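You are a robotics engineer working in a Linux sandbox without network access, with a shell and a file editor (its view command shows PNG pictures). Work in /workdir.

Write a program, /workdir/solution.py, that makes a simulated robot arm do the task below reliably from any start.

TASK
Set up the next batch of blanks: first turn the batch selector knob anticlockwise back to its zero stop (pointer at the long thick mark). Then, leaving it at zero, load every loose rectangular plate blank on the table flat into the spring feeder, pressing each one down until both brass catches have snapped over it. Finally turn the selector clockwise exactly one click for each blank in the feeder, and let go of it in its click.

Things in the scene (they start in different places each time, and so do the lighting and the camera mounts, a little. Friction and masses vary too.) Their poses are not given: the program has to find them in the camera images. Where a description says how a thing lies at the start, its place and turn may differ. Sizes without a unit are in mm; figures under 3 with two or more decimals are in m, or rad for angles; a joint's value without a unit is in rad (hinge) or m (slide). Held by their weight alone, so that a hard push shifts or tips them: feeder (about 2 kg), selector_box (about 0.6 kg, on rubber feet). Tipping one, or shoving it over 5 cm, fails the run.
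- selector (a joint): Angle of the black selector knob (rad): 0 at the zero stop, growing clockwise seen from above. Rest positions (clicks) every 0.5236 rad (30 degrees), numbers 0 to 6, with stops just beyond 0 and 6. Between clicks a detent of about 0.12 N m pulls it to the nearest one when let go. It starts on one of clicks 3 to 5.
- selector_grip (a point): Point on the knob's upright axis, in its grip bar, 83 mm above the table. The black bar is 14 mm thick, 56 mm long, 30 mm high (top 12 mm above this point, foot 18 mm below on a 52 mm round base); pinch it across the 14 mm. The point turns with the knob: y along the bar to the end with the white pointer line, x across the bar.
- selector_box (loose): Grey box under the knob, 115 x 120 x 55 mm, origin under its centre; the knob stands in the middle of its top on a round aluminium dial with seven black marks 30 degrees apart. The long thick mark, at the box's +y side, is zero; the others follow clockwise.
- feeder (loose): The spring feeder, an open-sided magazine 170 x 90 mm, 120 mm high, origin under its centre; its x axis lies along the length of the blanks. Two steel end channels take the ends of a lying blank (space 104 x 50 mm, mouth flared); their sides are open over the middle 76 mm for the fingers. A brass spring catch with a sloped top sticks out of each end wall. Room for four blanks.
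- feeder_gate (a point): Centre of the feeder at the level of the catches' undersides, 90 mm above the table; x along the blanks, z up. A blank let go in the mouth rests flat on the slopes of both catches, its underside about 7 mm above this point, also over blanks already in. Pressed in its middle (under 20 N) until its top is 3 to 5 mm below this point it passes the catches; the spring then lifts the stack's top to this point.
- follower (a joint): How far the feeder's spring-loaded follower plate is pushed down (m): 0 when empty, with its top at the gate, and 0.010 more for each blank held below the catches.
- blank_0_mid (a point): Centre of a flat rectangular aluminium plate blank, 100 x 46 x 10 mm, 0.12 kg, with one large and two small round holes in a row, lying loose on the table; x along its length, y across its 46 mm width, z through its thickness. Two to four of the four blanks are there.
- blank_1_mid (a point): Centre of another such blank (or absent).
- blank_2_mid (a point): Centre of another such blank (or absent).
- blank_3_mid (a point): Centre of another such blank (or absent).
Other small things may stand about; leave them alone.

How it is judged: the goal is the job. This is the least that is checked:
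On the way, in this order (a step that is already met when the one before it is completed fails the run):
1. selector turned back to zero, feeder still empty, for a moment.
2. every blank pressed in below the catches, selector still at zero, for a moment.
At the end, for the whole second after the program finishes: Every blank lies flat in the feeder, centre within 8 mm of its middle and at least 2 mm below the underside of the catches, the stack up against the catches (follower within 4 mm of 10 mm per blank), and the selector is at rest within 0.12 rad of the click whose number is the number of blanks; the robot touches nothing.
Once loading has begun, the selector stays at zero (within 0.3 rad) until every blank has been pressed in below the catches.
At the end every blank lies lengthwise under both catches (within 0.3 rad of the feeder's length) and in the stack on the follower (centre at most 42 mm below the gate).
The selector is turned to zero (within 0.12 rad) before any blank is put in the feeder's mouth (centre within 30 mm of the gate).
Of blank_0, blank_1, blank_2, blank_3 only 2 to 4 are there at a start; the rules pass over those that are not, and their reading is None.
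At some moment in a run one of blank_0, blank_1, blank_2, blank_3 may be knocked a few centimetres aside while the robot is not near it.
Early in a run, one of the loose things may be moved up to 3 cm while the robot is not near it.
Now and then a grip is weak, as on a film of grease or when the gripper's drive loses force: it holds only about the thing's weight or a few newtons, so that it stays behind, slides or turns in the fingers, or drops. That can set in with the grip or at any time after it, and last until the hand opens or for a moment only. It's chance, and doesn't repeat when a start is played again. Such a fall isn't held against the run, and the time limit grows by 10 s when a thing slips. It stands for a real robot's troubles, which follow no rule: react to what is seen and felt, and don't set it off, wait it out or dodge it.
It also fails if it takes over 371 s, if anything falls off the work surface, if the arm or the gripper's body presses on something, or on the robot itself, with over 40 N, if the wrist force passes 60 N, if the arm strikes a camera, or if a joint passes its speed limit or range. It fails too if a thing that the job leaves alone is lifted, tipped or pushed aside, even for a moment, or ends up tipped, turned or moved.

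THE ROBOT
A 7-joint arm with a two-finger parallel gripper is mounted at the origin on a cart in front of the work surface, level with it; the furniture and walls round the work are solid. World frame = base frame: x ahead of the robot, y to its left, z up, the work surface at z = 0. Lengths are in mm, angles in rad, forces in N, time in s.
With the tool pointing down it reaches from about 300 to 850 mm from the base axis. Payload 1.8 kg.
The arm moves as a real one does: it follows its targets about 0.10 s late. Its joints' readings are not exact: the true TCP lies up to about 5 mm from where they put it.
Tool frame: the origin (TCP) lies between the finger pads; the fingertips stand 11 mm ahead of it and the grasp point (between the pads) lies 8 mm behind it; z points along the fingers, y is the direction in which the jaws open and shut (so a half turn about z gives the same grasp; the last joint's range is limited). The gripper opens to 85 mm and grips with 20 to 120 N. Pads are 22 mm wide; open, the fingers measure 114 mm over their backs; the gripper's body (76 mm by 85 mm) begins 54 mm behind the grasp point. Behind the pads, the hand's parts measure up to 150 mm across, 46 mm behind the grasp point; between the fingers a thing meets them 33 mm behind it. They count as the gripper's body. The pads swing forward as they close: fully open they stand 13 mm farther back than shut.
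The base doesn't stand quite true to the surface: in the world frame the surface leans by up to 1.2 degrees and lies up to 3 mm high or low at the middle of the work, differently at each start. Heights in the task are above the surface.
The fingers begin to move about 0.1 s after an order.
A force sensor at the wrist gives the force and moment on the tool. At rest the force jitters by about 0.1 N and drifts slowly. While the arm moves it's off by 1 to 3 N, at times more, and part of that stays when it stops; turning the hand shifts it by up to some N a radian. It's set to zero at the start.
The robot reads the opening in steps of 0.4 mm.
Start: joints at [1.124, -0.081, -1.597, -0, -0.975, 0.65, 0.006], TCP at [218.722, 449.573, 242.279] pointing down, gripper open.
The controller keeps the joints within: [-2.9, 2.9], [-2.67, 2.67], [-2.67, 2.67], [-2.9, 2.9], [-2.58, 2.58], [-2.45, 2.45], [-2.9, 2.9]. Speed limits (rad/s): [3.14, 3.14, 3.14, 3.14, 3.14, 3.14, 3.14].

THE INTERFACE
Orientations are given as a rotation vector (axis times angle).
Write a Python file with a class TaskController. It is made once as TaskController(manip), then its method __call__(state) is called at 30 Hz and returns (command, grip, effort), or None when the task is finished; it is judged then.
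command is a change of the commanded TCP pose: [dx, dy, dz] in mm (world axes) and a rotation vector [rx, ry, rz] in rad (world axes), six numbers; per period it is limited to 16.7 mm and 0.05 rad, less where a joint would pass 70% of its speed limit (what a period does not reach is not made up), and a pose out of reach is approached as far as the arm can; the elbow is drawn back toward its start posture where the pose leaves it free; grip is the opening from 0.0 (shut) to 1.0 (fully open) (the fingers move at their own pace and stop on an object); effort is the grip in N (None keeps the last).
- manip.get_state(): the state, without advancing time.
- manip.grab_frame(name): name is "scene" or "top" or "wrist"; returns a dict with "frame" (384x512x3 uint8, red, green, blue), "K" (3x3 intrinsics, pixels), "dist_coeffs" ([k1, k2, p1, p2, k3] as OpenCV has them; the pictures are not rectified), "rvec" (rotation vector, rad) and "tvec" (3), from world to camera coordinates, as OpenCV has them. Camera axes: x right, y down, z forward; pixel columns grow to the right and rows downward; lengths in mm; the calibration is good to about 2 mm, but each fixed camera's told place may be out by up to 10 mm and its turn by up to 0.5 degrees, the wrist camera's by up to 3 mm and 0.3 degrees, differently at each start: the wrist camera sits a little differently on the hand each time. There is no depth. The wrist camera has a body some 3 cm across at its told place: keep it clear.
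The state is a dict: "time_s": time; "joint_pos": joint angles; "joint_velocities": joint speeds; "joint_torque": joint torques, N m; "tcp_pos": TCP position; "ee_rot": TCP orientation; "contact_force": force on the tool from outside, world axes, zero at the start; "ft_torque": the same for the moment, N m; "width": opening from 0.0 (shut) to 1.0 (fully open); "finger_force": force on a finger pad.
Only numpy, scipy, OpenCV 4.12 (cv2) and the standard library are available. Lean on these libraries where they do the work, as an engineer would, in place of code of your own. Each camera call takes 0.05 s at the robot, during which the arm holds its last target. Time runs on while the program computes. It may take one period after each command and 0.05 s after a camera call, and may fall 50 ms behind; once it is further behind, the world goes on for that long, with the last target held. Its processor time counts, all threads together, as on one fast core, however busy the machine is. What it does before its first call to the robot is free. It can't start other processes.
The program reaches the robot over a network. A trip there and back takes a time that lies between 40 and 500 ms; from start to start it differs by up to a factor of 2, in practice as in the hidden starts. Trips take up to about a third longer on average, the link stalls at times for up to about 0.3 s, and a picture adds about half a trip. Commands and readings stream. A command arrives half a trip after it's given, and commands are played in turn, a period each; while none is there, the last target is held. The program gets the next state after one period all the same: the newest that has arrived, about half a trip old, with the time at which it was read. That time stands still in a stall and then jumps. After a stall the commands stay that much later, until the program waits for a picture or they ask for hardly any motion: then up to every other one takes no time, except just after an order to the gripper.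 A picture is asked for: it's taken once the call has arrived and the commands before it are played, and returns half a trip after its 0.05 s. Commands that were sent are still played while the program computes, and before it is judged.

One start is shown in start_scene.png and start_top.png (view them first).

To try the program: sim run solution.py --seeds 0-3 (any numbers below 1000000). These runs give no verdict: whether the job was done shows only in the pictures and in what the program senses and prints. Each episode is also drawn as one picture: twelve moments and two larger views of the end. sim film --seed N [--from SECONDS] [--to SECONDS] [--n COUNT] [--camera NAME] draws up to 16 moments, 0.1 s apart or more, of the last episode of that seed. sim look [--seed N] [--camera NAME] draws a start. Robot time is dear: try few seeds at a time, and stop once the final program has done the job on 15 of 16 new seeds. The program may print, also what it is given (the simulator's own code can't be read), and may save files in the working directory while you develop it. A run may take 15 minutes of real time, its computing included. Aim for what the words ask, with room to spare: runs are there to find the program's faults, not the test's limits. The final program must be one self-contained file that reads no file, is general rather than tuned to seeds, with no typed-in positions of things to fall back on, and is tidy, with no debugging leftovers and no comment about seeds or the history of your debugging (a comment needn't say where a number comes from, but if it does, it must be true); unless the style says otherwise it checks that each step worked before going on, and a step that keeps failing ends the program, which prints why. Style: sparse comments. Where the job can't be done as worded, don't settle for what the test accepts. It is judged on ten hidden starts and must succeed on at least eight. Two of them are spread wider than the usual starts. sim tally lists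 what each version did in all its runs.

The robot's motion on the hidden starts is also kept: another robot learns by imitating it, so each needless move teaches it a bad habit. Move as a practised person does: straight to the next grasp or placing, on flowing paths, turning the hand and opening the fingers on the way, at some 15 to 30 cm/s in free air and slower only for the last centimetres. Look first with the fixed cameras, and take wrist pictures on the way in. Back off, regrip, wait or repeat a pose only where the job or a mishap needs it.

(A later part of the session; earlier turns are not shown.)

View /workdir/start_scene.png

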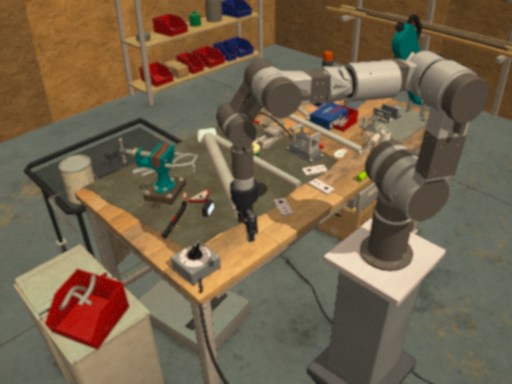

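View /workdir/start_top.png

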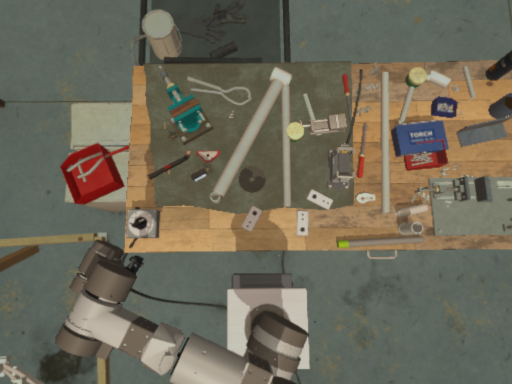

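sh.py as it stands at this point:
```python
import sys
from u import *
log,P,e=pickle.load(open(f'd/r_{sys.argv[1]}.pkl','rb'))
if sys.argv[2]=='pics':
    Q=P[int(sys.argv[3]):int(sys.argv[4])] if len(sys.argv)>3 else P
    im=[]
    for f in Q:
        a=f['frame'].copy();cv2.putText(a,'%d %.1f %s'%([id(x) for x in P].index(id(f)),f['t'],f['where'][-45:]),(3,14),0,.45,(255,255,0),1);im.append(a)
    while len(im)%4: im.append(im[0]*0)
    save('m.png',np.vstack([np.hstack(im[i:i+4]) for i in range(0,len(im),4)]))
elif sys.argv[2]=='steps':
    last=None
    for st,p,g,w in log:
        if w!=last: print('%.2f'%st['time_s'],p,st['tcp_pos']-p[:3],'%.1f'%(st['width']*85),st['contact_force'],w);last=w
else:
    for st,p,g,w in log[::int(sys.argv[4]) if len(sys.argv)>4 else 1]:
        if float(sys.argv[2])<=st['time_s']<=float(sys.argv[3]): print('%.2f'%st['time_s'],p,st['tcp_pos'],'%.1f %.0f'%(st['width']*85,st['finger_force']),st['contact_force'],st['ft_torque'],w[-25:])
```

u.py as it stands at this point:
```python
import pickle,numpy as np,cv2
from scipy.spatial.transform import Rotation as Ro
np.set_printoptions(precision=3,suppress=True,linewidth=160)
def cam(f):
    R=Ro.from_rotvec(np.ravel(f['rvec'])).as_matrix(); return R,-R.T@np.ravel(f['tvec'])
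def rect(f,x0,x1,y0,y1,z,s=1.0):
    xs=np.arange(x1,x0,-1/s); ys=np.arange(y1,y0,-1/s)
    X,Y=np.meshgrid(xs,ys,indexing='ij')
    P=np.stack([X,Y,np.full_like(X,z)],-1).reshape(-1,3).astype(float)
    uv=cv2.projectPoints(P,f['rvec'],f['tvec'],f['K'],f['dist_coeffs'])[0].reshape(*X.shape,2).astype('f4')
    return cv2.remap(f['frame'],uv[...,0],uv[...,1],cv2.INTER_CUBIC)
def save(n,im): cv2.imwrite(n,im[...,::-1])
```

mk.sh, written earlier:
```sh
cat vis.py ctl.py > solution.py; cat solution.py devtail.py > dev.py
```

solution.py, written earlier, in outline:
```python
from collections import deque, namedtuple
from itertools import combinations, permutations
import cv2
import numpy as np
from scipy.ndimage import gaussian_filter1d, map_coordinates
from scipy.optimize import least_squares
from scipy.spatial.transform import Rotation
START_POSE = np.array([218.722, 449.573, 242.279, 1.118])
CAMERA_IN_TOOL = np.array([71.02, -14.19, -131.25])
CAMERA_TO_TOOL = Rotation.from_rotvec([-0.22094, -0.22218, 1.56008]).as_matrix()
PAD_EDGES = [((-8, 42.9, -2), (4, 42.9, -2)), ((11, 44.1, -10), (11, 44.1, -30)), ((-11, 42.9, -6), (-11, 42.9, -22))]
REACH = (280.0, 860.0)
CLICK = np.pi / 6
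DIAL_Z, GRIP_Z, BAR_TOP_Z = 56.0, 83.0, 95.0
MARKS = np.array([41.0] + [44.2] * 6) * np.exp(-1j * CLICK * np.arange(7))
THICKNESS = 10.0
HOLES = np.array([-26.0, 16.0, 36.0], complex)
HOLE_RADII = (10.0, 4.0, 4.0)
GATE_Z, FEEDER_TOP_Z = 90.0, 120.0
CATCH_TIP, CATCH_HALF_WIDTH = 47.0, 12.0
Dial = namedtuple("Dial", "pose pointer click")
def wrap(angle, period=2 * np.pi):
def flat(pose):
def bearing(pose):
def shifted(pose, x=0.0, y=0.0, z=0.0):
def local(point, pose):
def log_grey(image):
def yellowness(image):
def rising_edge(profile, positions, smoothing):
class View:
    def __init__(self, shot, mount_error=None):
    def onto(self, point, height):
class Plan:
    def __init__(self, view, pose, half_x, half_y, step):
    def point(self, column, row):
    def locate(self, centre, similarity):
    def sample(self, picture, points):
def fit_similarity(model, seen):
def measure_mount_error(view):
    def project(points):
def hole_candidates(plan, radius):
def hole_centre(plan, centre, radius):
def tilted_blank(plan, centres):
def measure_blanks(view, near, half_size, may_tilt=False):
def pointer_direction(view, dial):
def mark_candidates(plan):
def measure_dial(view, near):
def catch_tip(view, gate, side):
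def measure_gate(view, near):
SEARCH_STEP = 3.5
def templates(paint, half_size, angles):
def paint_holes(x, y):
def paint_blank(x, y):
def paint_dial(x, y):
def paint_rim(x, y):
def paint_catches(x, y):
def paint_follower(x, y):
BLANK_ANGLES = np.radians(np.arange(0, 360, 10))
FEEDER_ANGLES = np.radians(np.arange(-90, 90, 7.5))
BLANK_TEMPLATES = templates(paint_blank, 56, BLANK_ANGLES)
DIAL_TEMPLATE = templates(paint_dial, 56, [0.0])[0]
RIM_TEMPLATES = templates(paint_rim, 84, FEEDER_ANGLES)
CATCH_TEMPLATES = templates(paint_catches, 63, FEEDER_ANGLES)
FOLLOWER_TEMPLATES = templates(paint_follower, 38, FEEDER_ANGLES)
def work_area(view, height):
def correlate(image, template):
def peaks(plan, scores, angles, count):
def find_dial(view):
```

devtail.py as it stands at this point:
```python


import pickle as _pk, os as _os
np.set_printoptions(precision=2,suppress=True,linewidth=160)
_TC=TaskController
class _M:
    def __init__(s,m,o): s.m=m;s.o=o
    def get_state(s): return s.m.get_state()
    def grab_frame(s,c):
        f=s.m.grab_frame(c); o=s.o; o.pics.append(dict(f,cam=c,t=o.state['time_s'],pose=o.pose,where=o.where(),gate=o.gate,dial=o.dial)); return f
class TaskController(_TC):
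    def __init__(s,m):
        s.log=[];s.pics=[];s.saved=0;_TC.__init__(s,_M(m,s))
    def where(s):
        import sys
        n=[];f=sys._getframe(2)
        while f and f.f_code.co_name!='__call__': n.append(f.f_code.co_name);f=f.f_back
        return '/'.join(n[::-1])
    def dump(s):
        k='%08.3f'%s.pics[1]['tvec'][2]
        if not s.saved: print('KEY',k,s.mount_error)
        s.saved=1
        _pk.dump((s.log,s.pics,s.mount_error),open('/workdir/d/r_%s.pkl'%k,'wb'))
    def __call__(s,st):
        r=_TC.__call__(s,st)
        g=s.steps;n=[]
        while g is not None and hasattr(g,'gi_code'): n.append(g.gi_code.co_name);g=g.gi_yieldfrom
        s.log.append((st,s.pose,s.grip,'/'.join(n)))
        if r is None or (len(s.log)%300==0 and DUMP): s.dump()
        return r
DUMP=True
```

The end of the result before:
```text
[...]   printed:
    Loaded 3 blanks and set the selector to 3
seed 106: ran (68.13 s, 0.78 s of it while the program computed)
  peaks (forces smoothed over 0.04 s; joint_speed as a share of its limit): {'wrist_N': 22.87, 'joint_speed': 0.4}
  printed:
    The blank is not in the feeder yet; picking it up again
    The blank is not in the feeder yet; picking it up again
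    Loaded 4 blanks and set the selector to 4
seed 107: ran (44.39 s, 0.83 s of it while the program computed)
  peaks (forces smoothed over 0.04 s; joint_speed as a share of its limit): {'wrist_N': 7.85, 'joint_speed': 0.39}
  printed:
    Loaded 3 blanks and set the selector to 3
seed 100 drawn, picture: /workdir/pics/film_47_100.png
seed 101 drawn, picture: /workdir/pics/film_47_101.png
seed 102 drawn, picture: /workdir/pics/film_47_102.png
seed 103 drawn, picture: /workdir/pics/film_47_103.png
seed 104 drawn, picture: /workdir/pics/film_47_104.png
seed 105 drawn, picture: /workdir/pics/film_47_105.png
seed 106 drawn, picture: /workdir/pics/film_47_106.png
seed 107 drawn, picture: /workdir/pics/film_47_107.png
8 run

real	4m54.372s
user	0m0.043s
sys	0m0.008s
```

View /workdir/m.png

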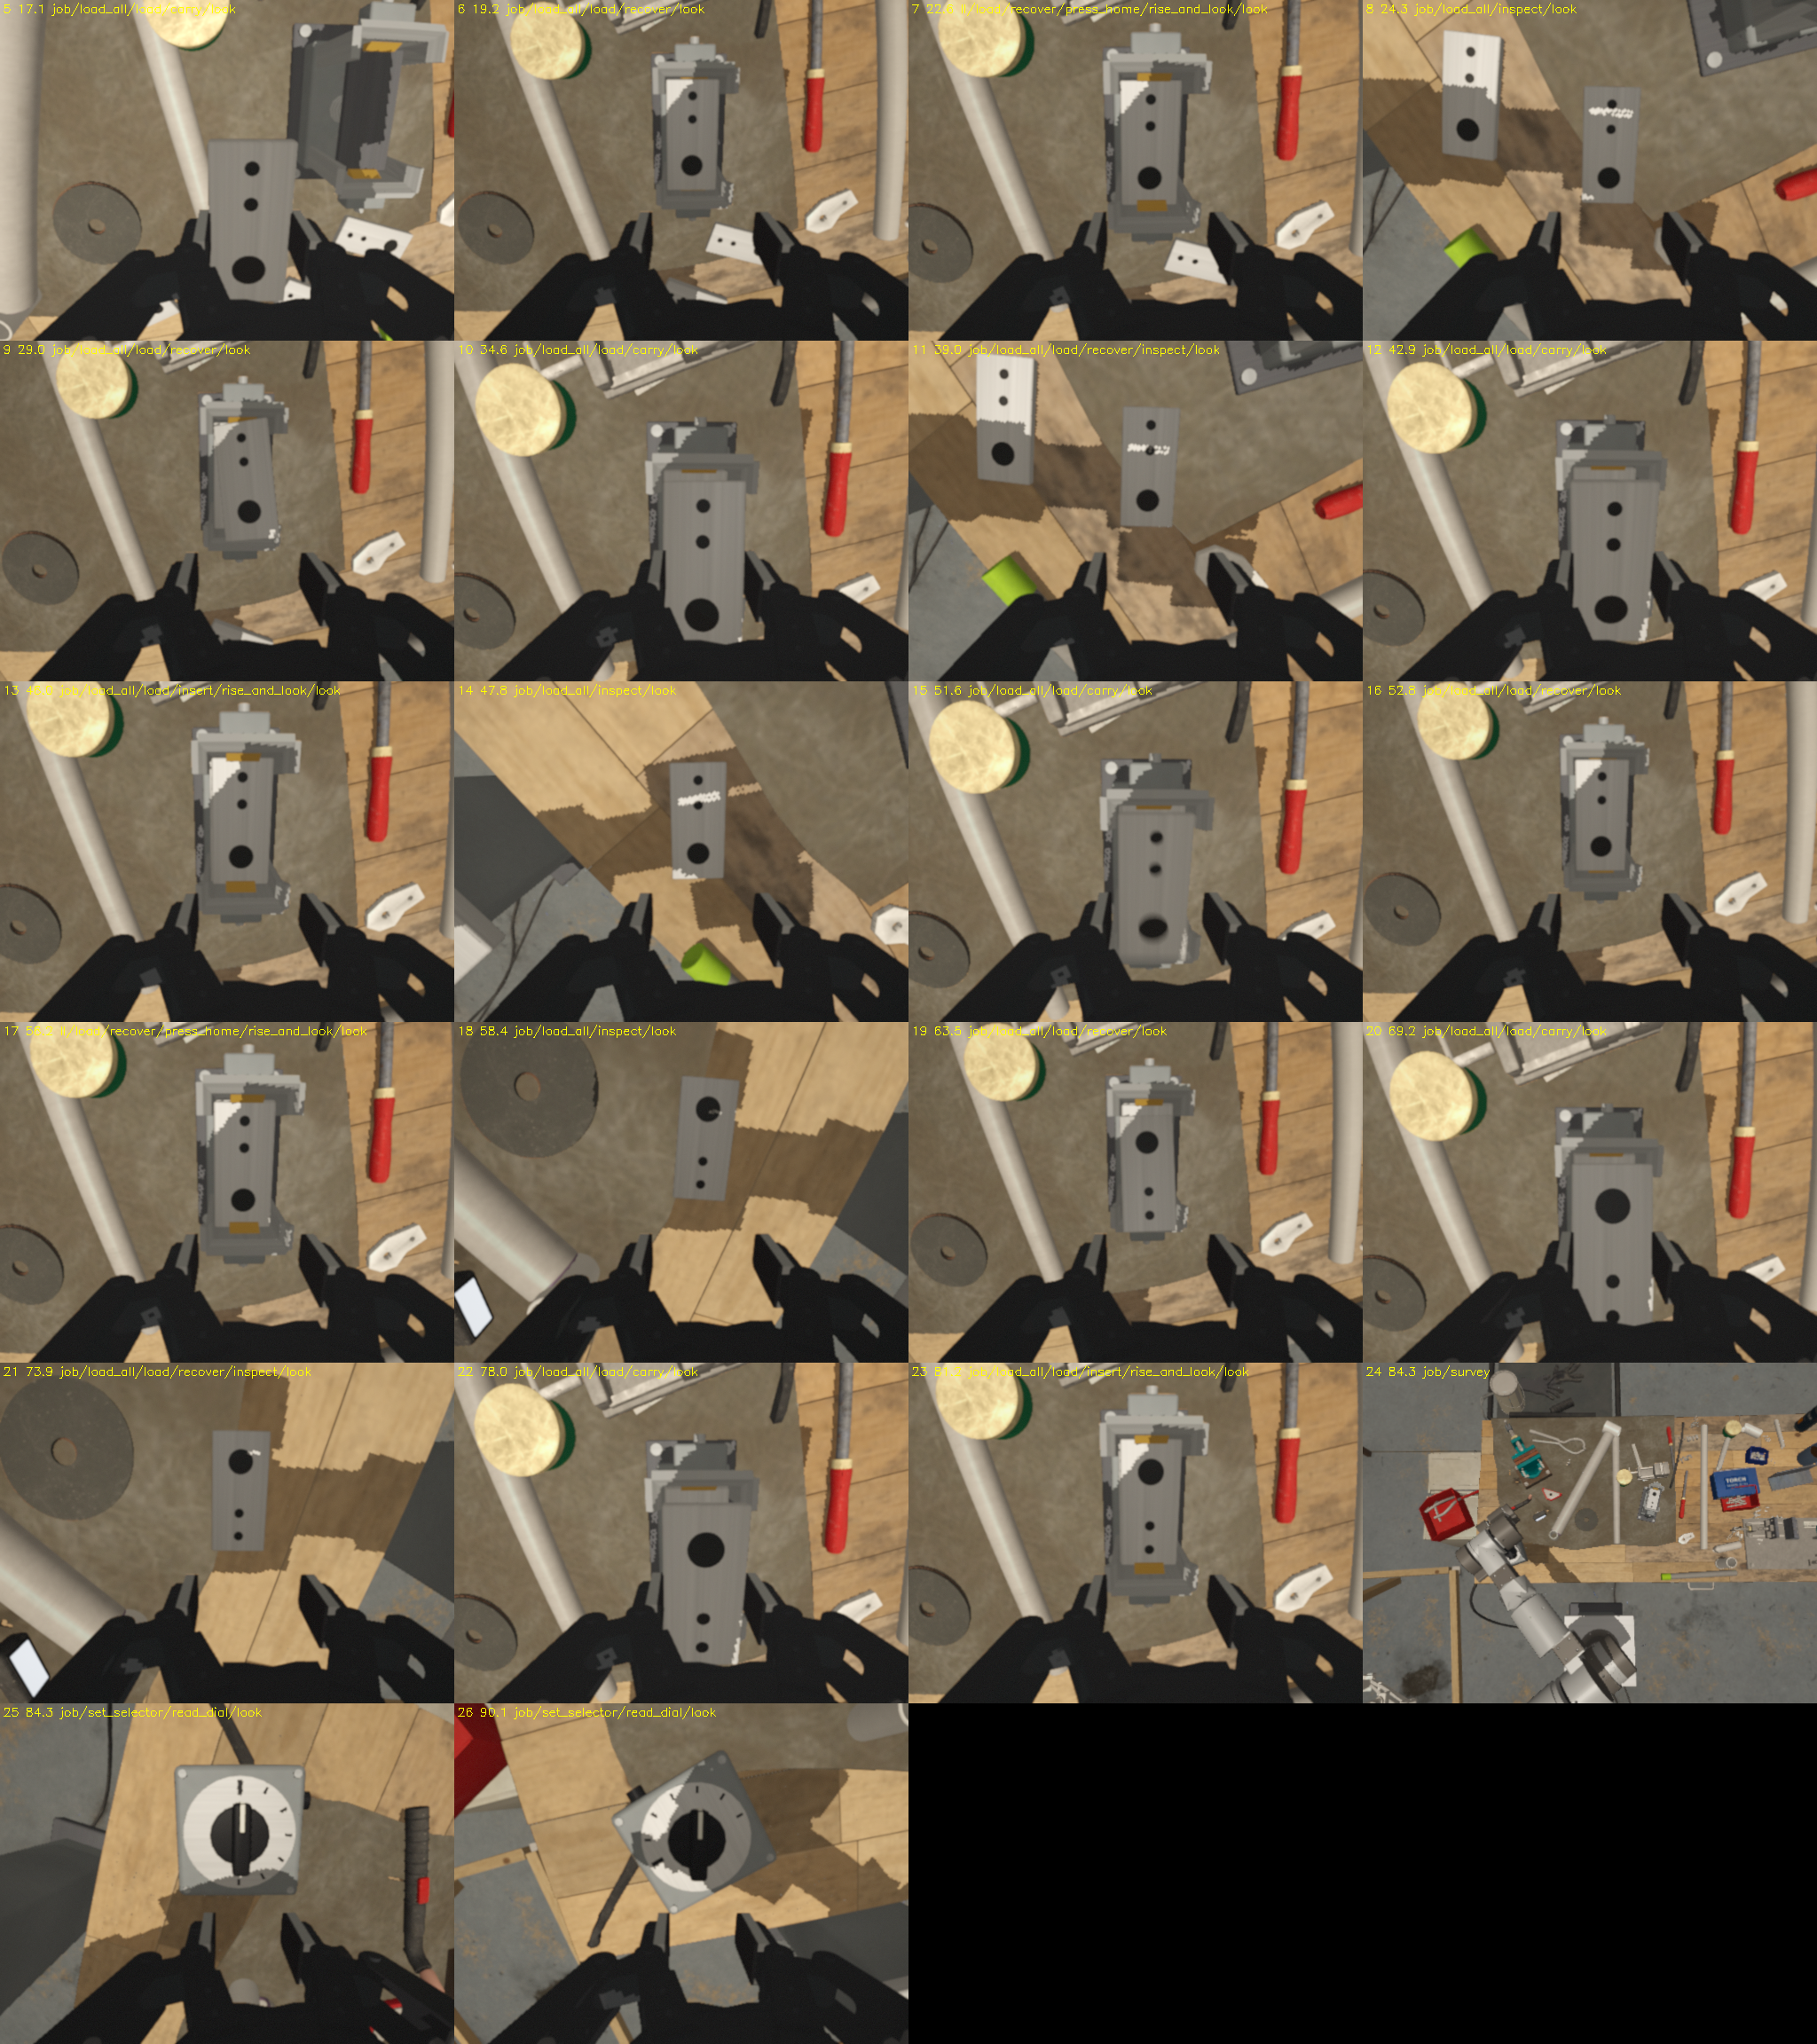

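```bash
cd /workdir; sim film --seed 100 --from 9 --to 12.7 --n 12 --camera wrist; sed -i 's/len(s.log)%300==0/len(s.log)%DUMPN==0/; s/^DUMP=True/DUMP=True;DUMPN=300/' devtail.py; sh mk.sh; (cat dev.py; echo "DUMPN=5") > dev5.py; sed -i 's/len(s.log)%DUMPN==0 and DUMP/len(s.log)%DUMPN==0 and 10<st["time_s"]<14/' dev5.py; cat >> dev5.py <<'E'
_T5=TaskController
class TaskController(_T5):
    def __call__(s,st):
        if st['time_s']>14: s.dump(); return None
        return _T5.__call__(s,st)
E
ls -t pics | head -1; cp pics/$(ls -t pics | head -1) f.png; sim run dev5.py --seeds 100
```

View /workdir/f.png

```text
picture: /workdir/pics/part_0_100.png
part_0_100.png
seed 100: stopped at 12.90 s: the force at the wrist passed 60 N (12.9 s, 0.47 s of it while the program computed)
  peaks (forces smoothed over 0.04 s; joint_speed as a share of its limit): {'wrist_N': 61.7, 'joint_speed': 0.39}
  printed:
    KEY 1329.625 [ 1.4 -0.4  0.4]
seed 100 drawn, picture: /workdir/pics/film_48_100.png
1 run
```

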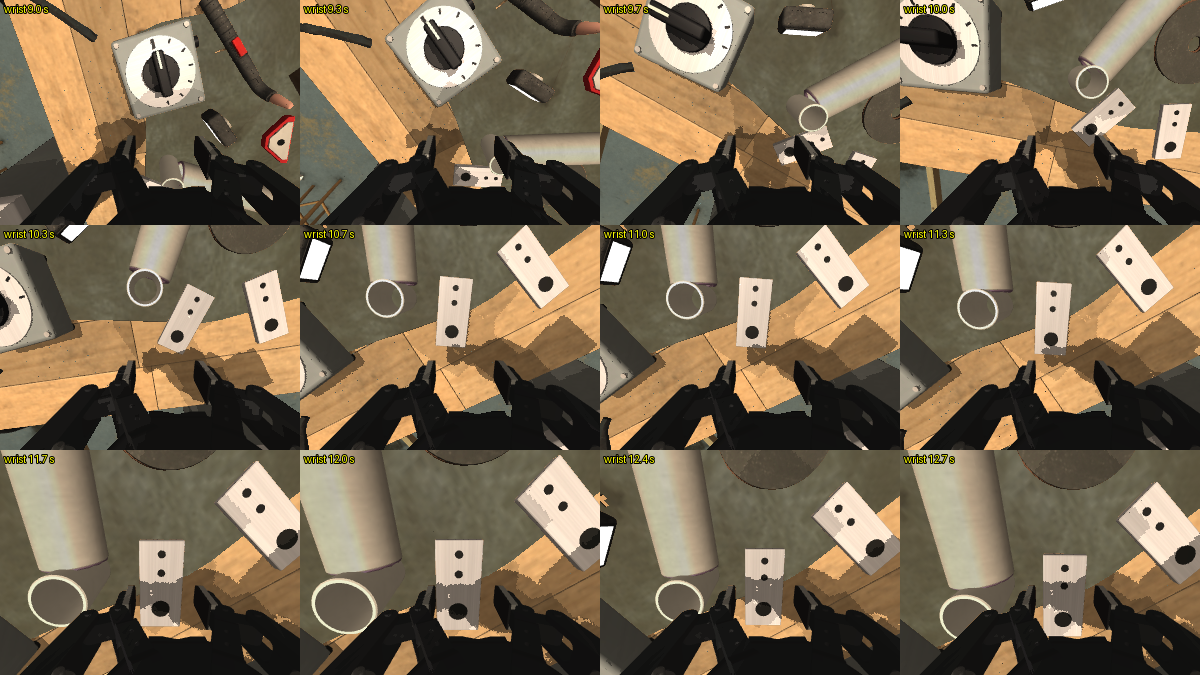

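```bash
cd /workdir; python3 sh.py 1329.625 11 13 | cut -c1-125; python3 sh.py 1329.625 pics; python3 -c "
from u import *
from solution import *
log,P=pickle.load(open('d/p1.pkl','rb'));e=np.array([1.2,-1.8,.8])
A=[]
for z in (50,60,70,80):
  A.append(np.vstack([Plan(View(P[i],e),np.array([520,205,z,0.]),70,70,.4).image for i in (3,4,12)]))
save('m2.png',np.hstack(A))
"
```

View /workdir/m.png

View /workdir/m2.png

```text
11.13 [419.815 162.915  95.676  -0.524] [419.763 163.118  96.66 ] 57.8 0 [-2.333  2.147  0.082] [-0.002  0.051 -0.024] load_a
11.17 [420.434 162.731  94.978  -0.525] [419.849 163.128  96.659] 57.8 0 [-2.11   2.085  0.102] [ 0.001  0.05  -0.018] load_a
11.20 [421.639 162.372  93.616  -0.527] [419.856 163.141  96.642] 57.8 0 [-2.199  2.075  0.246] [ 0.001  0.037 -0.013] load_a
11.23 [423.603 161.787  91.398  -0.531] [419.871 163.166  96.624] 57.8 0 [-2.401  1.9    0.072] [-0.     0.041 -0.009] load_a
11.26 [426.421 160.948  88.215  -0.536] [419.901 163.175  96.624] 57.8 0 [-2.191  2.043 -0.129] [ 0.02   0.041 -0.011] load_a
11.29 [430.093 159.855  84.067  -0.542] [419.955 163.177  96.642] 57.8 0 [-2.244  1.962 -0.17 ] [ 0.006  0.042 -0.017] load_a
11.32 [434.497 158.544  79.092  -0.55 ] [420.    163.198  96.656] 57.8 0 [-2.134  1.989 -0.024] [ 0.002  0.037 -0.022] load_a
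11.37 [439.365 157.095  73.555  -0.558] [420.077 163.159  96.647] 57.8 0 [-2.144  2.055  0.064] [ 0.028  0.053 -0.037] ll/loa
11.40 [444.323 155.619  67.772  -0.567] [420.264 162.852  96.515] 57.8 0 [-2.554  1.665  0.544] [ 0.013  0.072 -0.017] ll/loa
11.43 [448.977 154.234  62.039  -0.575] [420.607 162.491  96.006] 57.8 0 [-2.358  1.76   1.369] [ 0.011  0.063 -0.024] ll/loa
11.47 [453.003 153.035  56.566  -0.582] [421.701 161.544  93.34 ] 57.8 0 [-1.946  2.008  2.153] [ 0.032  0.084 -0.03 ] ll/loa
11.50 [456.218 152.078  51.424  -0.588] [423.164 160.456  89.338] 57.8 0 [-2.391  2.407  1.481] [ 0.017  0.101 -0.027] ll/loa
11.53 [458.579 151.375  46.59   -0.592] [424.804 159.455  85.655] 57.8 0 [-3.11   3.391 -0.202] [ 0.019  0.12  -0.025] ll/loa
11.57 [460.137 150.911  42.02   -0.595] [428.86  157.554  79.062] 57.8 0 [-2.532  2.388  0.443] [ 0.009  0.095 -0.034] ll/loa
11.59 [461.029 150.646  37.682  -0.597] [432.039 156.433  74.96 ] 57.8 0 [-3.039  1.583  0.259] [-0.005  0.092 -0.013] ll/loa
11.63 [461.443 150.523  33.578  -0.597] [438.097 154.67   67.76 ] 57.8 0 [-3.307  2.455  0.997] [ 0.015  0.038 -0.006] ll/loa
11.67 [461.58  150.482  29.742  -0.598] [442.7   153.186  61.741] 57.8 0 [-2.828  2.489 -1.455] [ 0.003 -0.01  -0.026] ll/loa
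11.69 [461.603 150.475  26.232  -0.598] [445.695 152.067  57.222] 57.8 0 [-1.94   2.329 -1.267] [-0.015 -0.006 -0.019] ll/loa
11.73 [461.603 150.475  23.117  -0.598] [449.67  150.435  49.979] 57.8 0 [-0.939  1.571 -1.25 ] [-0.021 -0.034 -0.013] ll/loa
11.76 [461.603 150.475  20.432  -0.598] [451.485 149.659  45.917] 57.8 0 [-1.1    1.568 -0.378] [-0.017 -0.032 -0.027] ll/loa
11.79 [461.603 150.475  18.15   -0.598] [453.324 148.884  40.882] 57.8 0 [-2.307  1.318 -0.279] [-0.009 -0.011 -0.013] ll/loa
11.83 [461.603 150.475  16.21   -0.598] [454.796 148.318  35.19 ] 57.8 0 [-2.768  2.113 -0.632] [-0.02   0.001 -0.012] ll/loa
11.86 [461.603 150.475  14.543  -0.598] [455.355 148.187  32.17 ] 57.8 0 [-2.758  1.161 -0.726] [-0.006  0.042 -0.016] ll/loa
11.90 [461.603 150.475  13.092  -0.598] [456.767 148.476  28.169] 57.8 0 [-2.624  1.554 -1.261] [-0.019  0.056 -0.035] ll/loa
11.93 [461.603 150.475  26.442  -0.598] [458.446 149.03   25.942] 57.8 0 [-4.051 -0.855 13.424] [0.133 0.102 0.104] /load_all
11.97 [461.603 150.475  26.486  -0.598] [458.241 148.399  25.076] 57.8 0 [-11.112  -5.911  16.731] [-0.428  0.82   0.133] loa
11.98 [461.603 150.475  26.697  -0.598] [457.859 147.983  24.494] 57.8 0 [-12.302  -6.497  16.432] [-0.654  0.979  0.066] loa
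12.03 [461.603 150.475  27.245  -0.598] [456.409 146.933  21.049] 57.8 0 [-9.924 -6.337  4.257] [-1.024  1.105  0.047] load_a
12.06 [461.603 150.475  28.315  -0.598] [455.656 147.063  18.363] 57.8 0 [-8.738 -4.016  0.131] [-0.846  0.983  0.028] load_a
12.09 [461.603 150.475  30.03   -0.598] [454.804 147.208  15.326] 57.8 0 [-8.784 -2.649 -1.964] [-0.607  0.928  0.071] load_a
12.13 [461.666 150.432  32.388  -0.598] [454.595 147.266  14.625] 57.8 0 [-7.376 -0.945 -2.581] [-0.359  0.743  0.094] load_a
12.17 [461.928 150.254  35.235  -0.598] [455.153 147.119  17.203] 57.8 0 [-9.021 -3.173 -0.014] [-0.773  0.956 -0.011] load_a
12.20 [462.504 149.861  38.269  -0.598] [455.915 147.01   20.391] 57.8 0 [-9.51  -5.265  1.808] [-1.005  1.111  0.028] ll/loa
12.23 [463.437 149.226  41.07   -0.598] [456.27  147.145  22.259] 57.8 0 [-9.499 -4.951  4.433] [-0.847  0.964  0.037] ll/loa
12.27 [464.688 148.375  43.192  -0.598] [456.272 147.425  22.783] 57.8 0 [-7.794 -3.218  2.413] [-0.649  0.754  0.004] ll/loa
12.30 [466.145 147.384  44.271  -0.598] [456.187 147.655  23.02 ] 57.8 0 [-6.415 -1.274 -1.107] [-0.487  0.621  0.011] ll/loa
12.33 [467.649 146.36   44.104  -0.598] [456.686 148.032  23.843] 57.8 0 [-4.739  0.44  -1.133] [-0.09   0.252 -0.008] ll/loa
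12.37 [469.031 145.42   42.697  -0.598] [458.538 148.72   25.977] 57.8 0 [-1.735  1.919 -1.772] [ 0.003  0.    -0.008] ll/loa
12.40 [470.148 144.659  40.235  -0.598] [460.009 149.226  29.23 ] 57.8 0 [-2.156  1.627 -0.184] [ 0.039  0.03  -0.026] ll/loa
12.43 [470.92  144.134  37.015  -0.598] [461.163 149.245  33.029] 57.8 0 [-2.661  2.909  0.029] [ 0.035  0.063 -0.018] ll/loa
12.47 [471.344 143.845  33.398  -0.598] [462.641 148.96   36.87 ] 57.8 0 [-3.084  2.509  0.174] [ 0.025  0.09  -0.004] ll/loa
12.49 [471.499 143.74   29.716  -0.598] [464.124 148.637  39.503] 57.8 0 [-3.145  2.518 -0.225] [ 0.019  0.075 -0.003] ll/loa
12.53 [471.523 143.723  26.232  -0.598] [467.2   147.981  42.859] 57.8 0 [-2.05   2.295  0.768] [ 0.011  0.052 -0.014] ll/loa
12.57 [471.523 143.723  23.117  -0.598] [469.694 147.285  44.312] 57.8 0 [-0.886  2.416  0.378] [ 0.041 -0.039 -0.01 ] ll/loa
12.60 [471.523 143.723  20.432  -0.598] [470.906 146.118  44.815] 57.8 0 [-1.87   1.755  0.95 ] [-0.013  0.026 -0.012] ll/loa
12.63 [471.523 143.723  18.15   -0.598] [471.644 145.114  43.919] 57.8 0 [-1.747  2.21   1.565] [-0.02   0.039 -0.008] ll/loa
12.67 [471.523 143.723  16.21   -0.598] [472.005 144.318  41.27 ] 57.8 0 [-1.406  2.428  0.85 ] [ 0.005 -0.029 -0.026] ll/loa
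12.69 [471.523 143.723  14.543  -0.598] [471.609 143.698  38.403] 57.8 0 [-1.839  1.893  0.376] [-0.023  0.038 -0.012] ll/loa
12.73 [471.523 143.723  13.092  -0.598] [471.252 143.139  33.304] 57.8 0 [-2.818  0.078 -0.71 ] [-0.035  0.106 -0.014] ll/loa
12.77 [471.523 143.723  11.829  -0.598] [472.174 143.251  29.897] 57.8 0 [-2.404  0.994 -1.021] [-0.025  0.066 -0.01 ] ll/loa
12.80 [471.523 143.723  27.829  -0.598] [472.843 143.506  27.768] 57.8 20 [-13.013  -3.794  42.391] [ 1.161 -0.048  0.138] /l
12.83 [471.523 143.723  27.873  -0.598] [473.1   143.381  27.942] 57.8 19 [-17.625  -4.536  40.569] [0.789 1.074 0.444] load_
```

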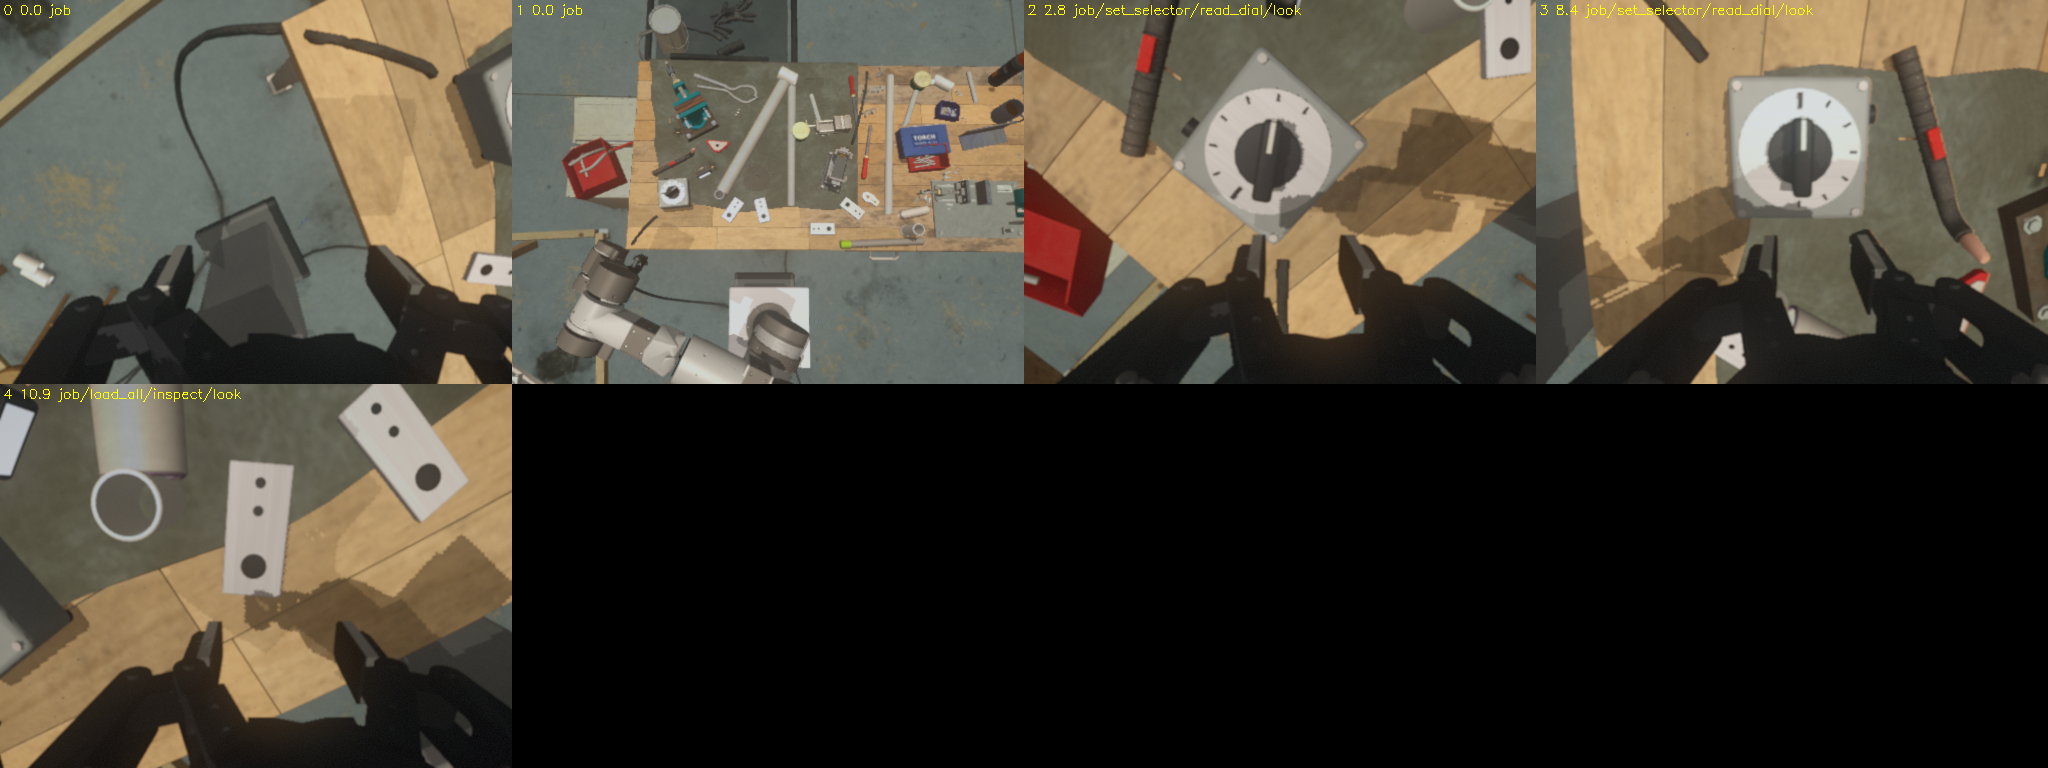

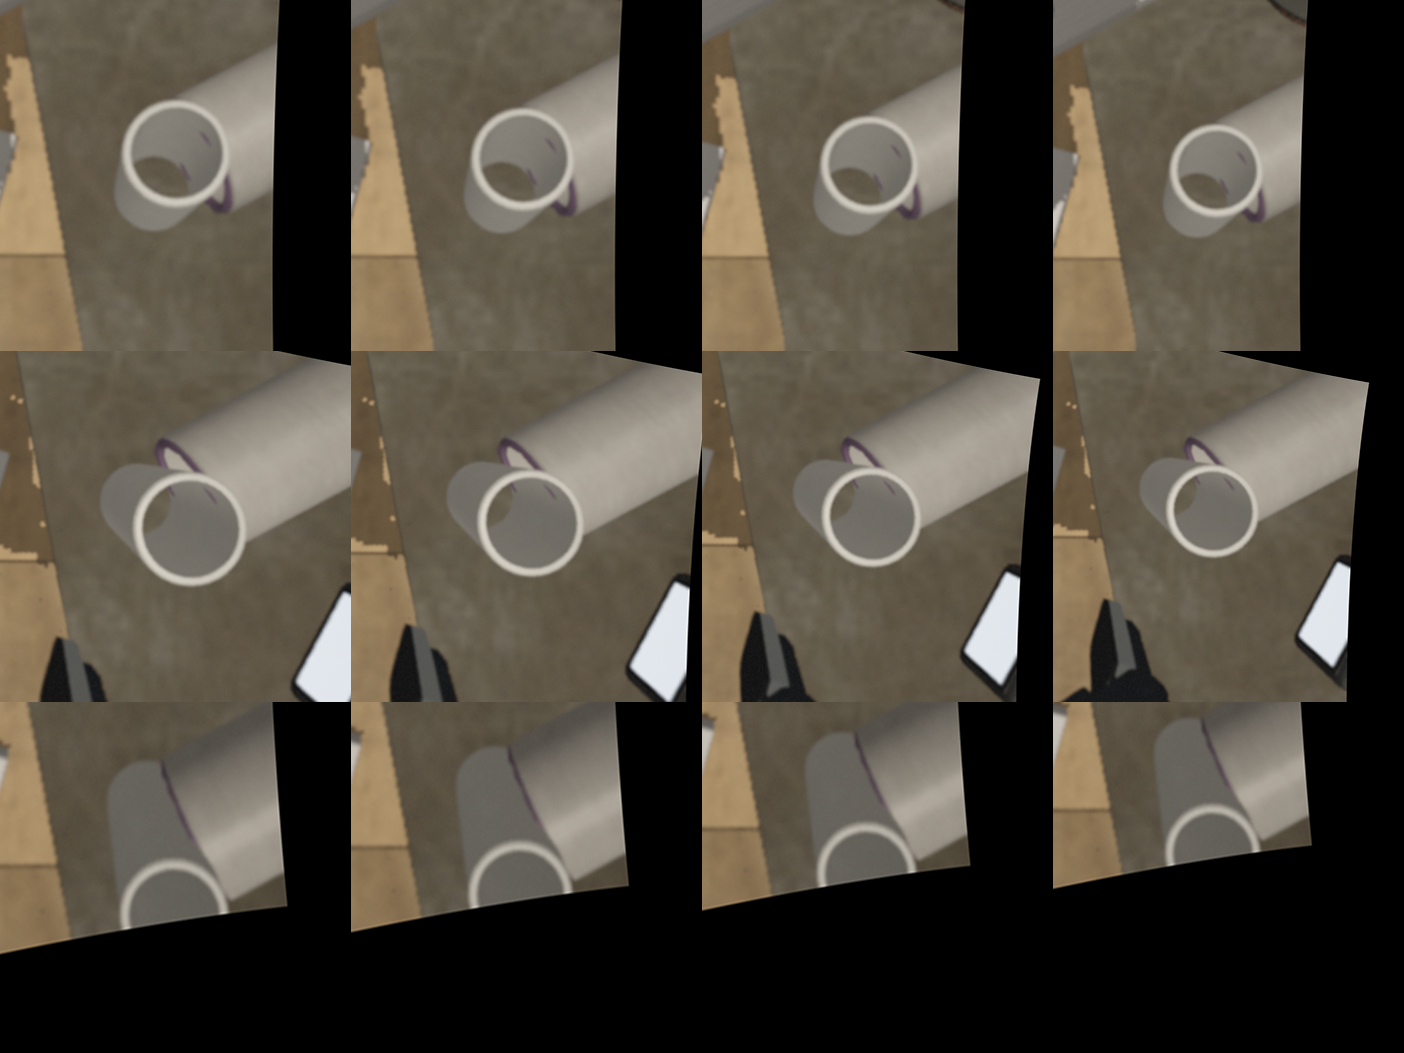

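```bash
cd /workdir; cat > t7.py <<'E'
from u import *
from solution import *
import glob,sys,os
pk=[];ins=[]
for k in sorted(glob.glob('d/r_*'),key=os.path.getmtime)[-int(sys.argv[1]):]:
  log,P,e=pickle.load(open(k,'rb'))
  for i in range(1,len(log)):
    w0,w=log[i-1][3],log[i][3]
    if w.endswith('pick/close/hold') and 'close' not in w0: L,hs=pk,(16,12,8,4)
    elif w.endswith('insert/release/hold') and 'release' not in w0: L,hs=ins,(50,45,40,35,30)
    else: continue
    g=log[i][1];T=np.array([l[0]['tcp_pos'] for l in log[max(0,i-60):i+3]])
    r=[]
    for h in hs:
      j=np.flatnonzero(T[:,2]>g[2]+h); r.append(local(T[min(j[-1]+1,len(T)-1)],g) if len(j) else 0)
    L.append(r)
for L in (pk,ins):
  L=np.array(L);print(len(L),'max x',np.abs(L.real).max(0),'max y',np.abs(L.imag).max(0),'rms y',np.sqrt((L.imag**2).mean(0)))
E
python3 t7.py 30
cat > t8.py <<'E'
from u import *
from solution import *
import glob
def paint(x,y):
    r=np.hypot(x,y); return np.select([r<15,r<20],[0.25,1.0],0.1)
for hs in (28,):
  T=templates(paint,hs,[0.])[0]
  for k in sorted(glob.glob('d/s[0-9]*.pkl'))+['d/r_1329.625.pkl']:
    o=pickle.load(open(k,'rb'));v=View(o['top'] if isinstance(o,dict) else o[1][1])
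    p=work_area(v,70.)
    print(k,[(round(float(s),2),q[:2]) for s,q in peaks(p,correlate(log_grey(p.image),T)[None],[0.],3)])
E
python3 t8.py
```

```text
73 max x [3.165 2.544 2.677 2.103] max y [3.004 2.5   1.735 1.202] rms y [1.076 0.859 0.563 0.382]
47 max x [4.619 4.168 2.955 1.464 1.474] max y [3.047 1.586 1.941 1.193 1.158] rms y [0.796 0.663 0.751 0.466 0.434]
d/s0.pkl [(0.72, array([ 409.5, -325. ])), (0.66, array([724.5, 224.5])), (0.59, array([ 539. , -391.5]))]
d/s1.pkl [(0.66, array([ 472.5, -262. ])), (0.63, array([693., 249.])), (0.6, array([784., 151.]))]
d/s10.pkl [(0.71, array([ 539. , -377.5])), (0.67, array([714., 200.])), (0.6, array([280. , 644.5]))]
d/s11.pkl [(0.7, array([ 504. , -384.5])), (0.65, array([710.5, 189.5])), (0.58, array([777., 137.]))]
d/s12.pkl [(0.67, array([ 528.5, -353. ])), (0.65, array([721., 235.])), (0.6, array([ 360.5, -220. ]))]
d/s13.pkl [(0.66, array([721. , 217.5])), (0.6, array([283.5, 672.5])), (0.6, array([ 483., -353.]))]
d/s14.pkl [(0.72, array([ 511. , -370.5])), (0.67, array([693. , 210.5])), (0.59, array([791., 151.]))]
d/s15.pkl [(0.66, array([717.5, 214. ])), (0.64, array([ 476. , -377.5])), (0.61, array([ 497. , -216.5]))]
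d/s16.pkl [(0.67, array([ 514.5, -398.5])), (0.67, array([710.5, 189.5])), (0.58, array([787.5, 133.5]))]
d/s17.pkl [(0.65, array([693., 249.])), (0.65, array([ 458.5, -360. ])), (0.58, array([539. , 189.5]))]
d/s18.pkl [(0.7, array([ 490., -374.])), (0.63, array([710.5, 228. ])), (0.59, array([ 745.5, -265.5]))]
d/s19.pkl [(0.68, array([728., 214.])), (0.67, array([ 420., -402.])), (0.61, array([315., 669.]))]
d/s2.pkl [(0.69, array([ 542.5, -374. ])), (0.66, array([700. , 210.5])), (0.57, array([ 423.5, -332. ]))]
d/s3.pkl [(0.65, array([686. , 217.5])), (0.65, array([ 486.5, -360. ])), (0.6, array([413. ,   7.5]))]
d/s4.pkl [(0.68, array([724.5, 189.5])), (0.68, array([ 395.5, -349.5])), (0.59, array([784. , 140.5]))]
d/s5.pkl [(0.69, array([ 497., -388.])), (0.66, array([717.5, 207. ])), (0.59, array([ 476. , -244.5]))]
d/s6.pkl [(0.68, array([ 518. , -391.5])), (0.68, array([710.5, 217.5])), (0.58, array([549.5, 182.5]))]
d/s7.pkl [(0.68, array([ 504., -381.])), (0.66, array([714. , 217.5])), (0.58, array([ 357., -199.]))]
d/s8.pkl [(0.67, array([710.5, 217.5])), (0.61, array([ 507.5, -363.5])), (0.58, array([791. , 133.5]))]
d/s9.pkl [(0.71, array([ 528.5, -388. ])), (0.67, array([696.5, 210.5])), (0.59, array([801.5, 140.5]))]
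d/r_1329.625.pkl [(0.68, array([ 511., -409.])), (0.66, array([717.5, 203.5])), (0.6, array([787.5, 123. ]))]
```

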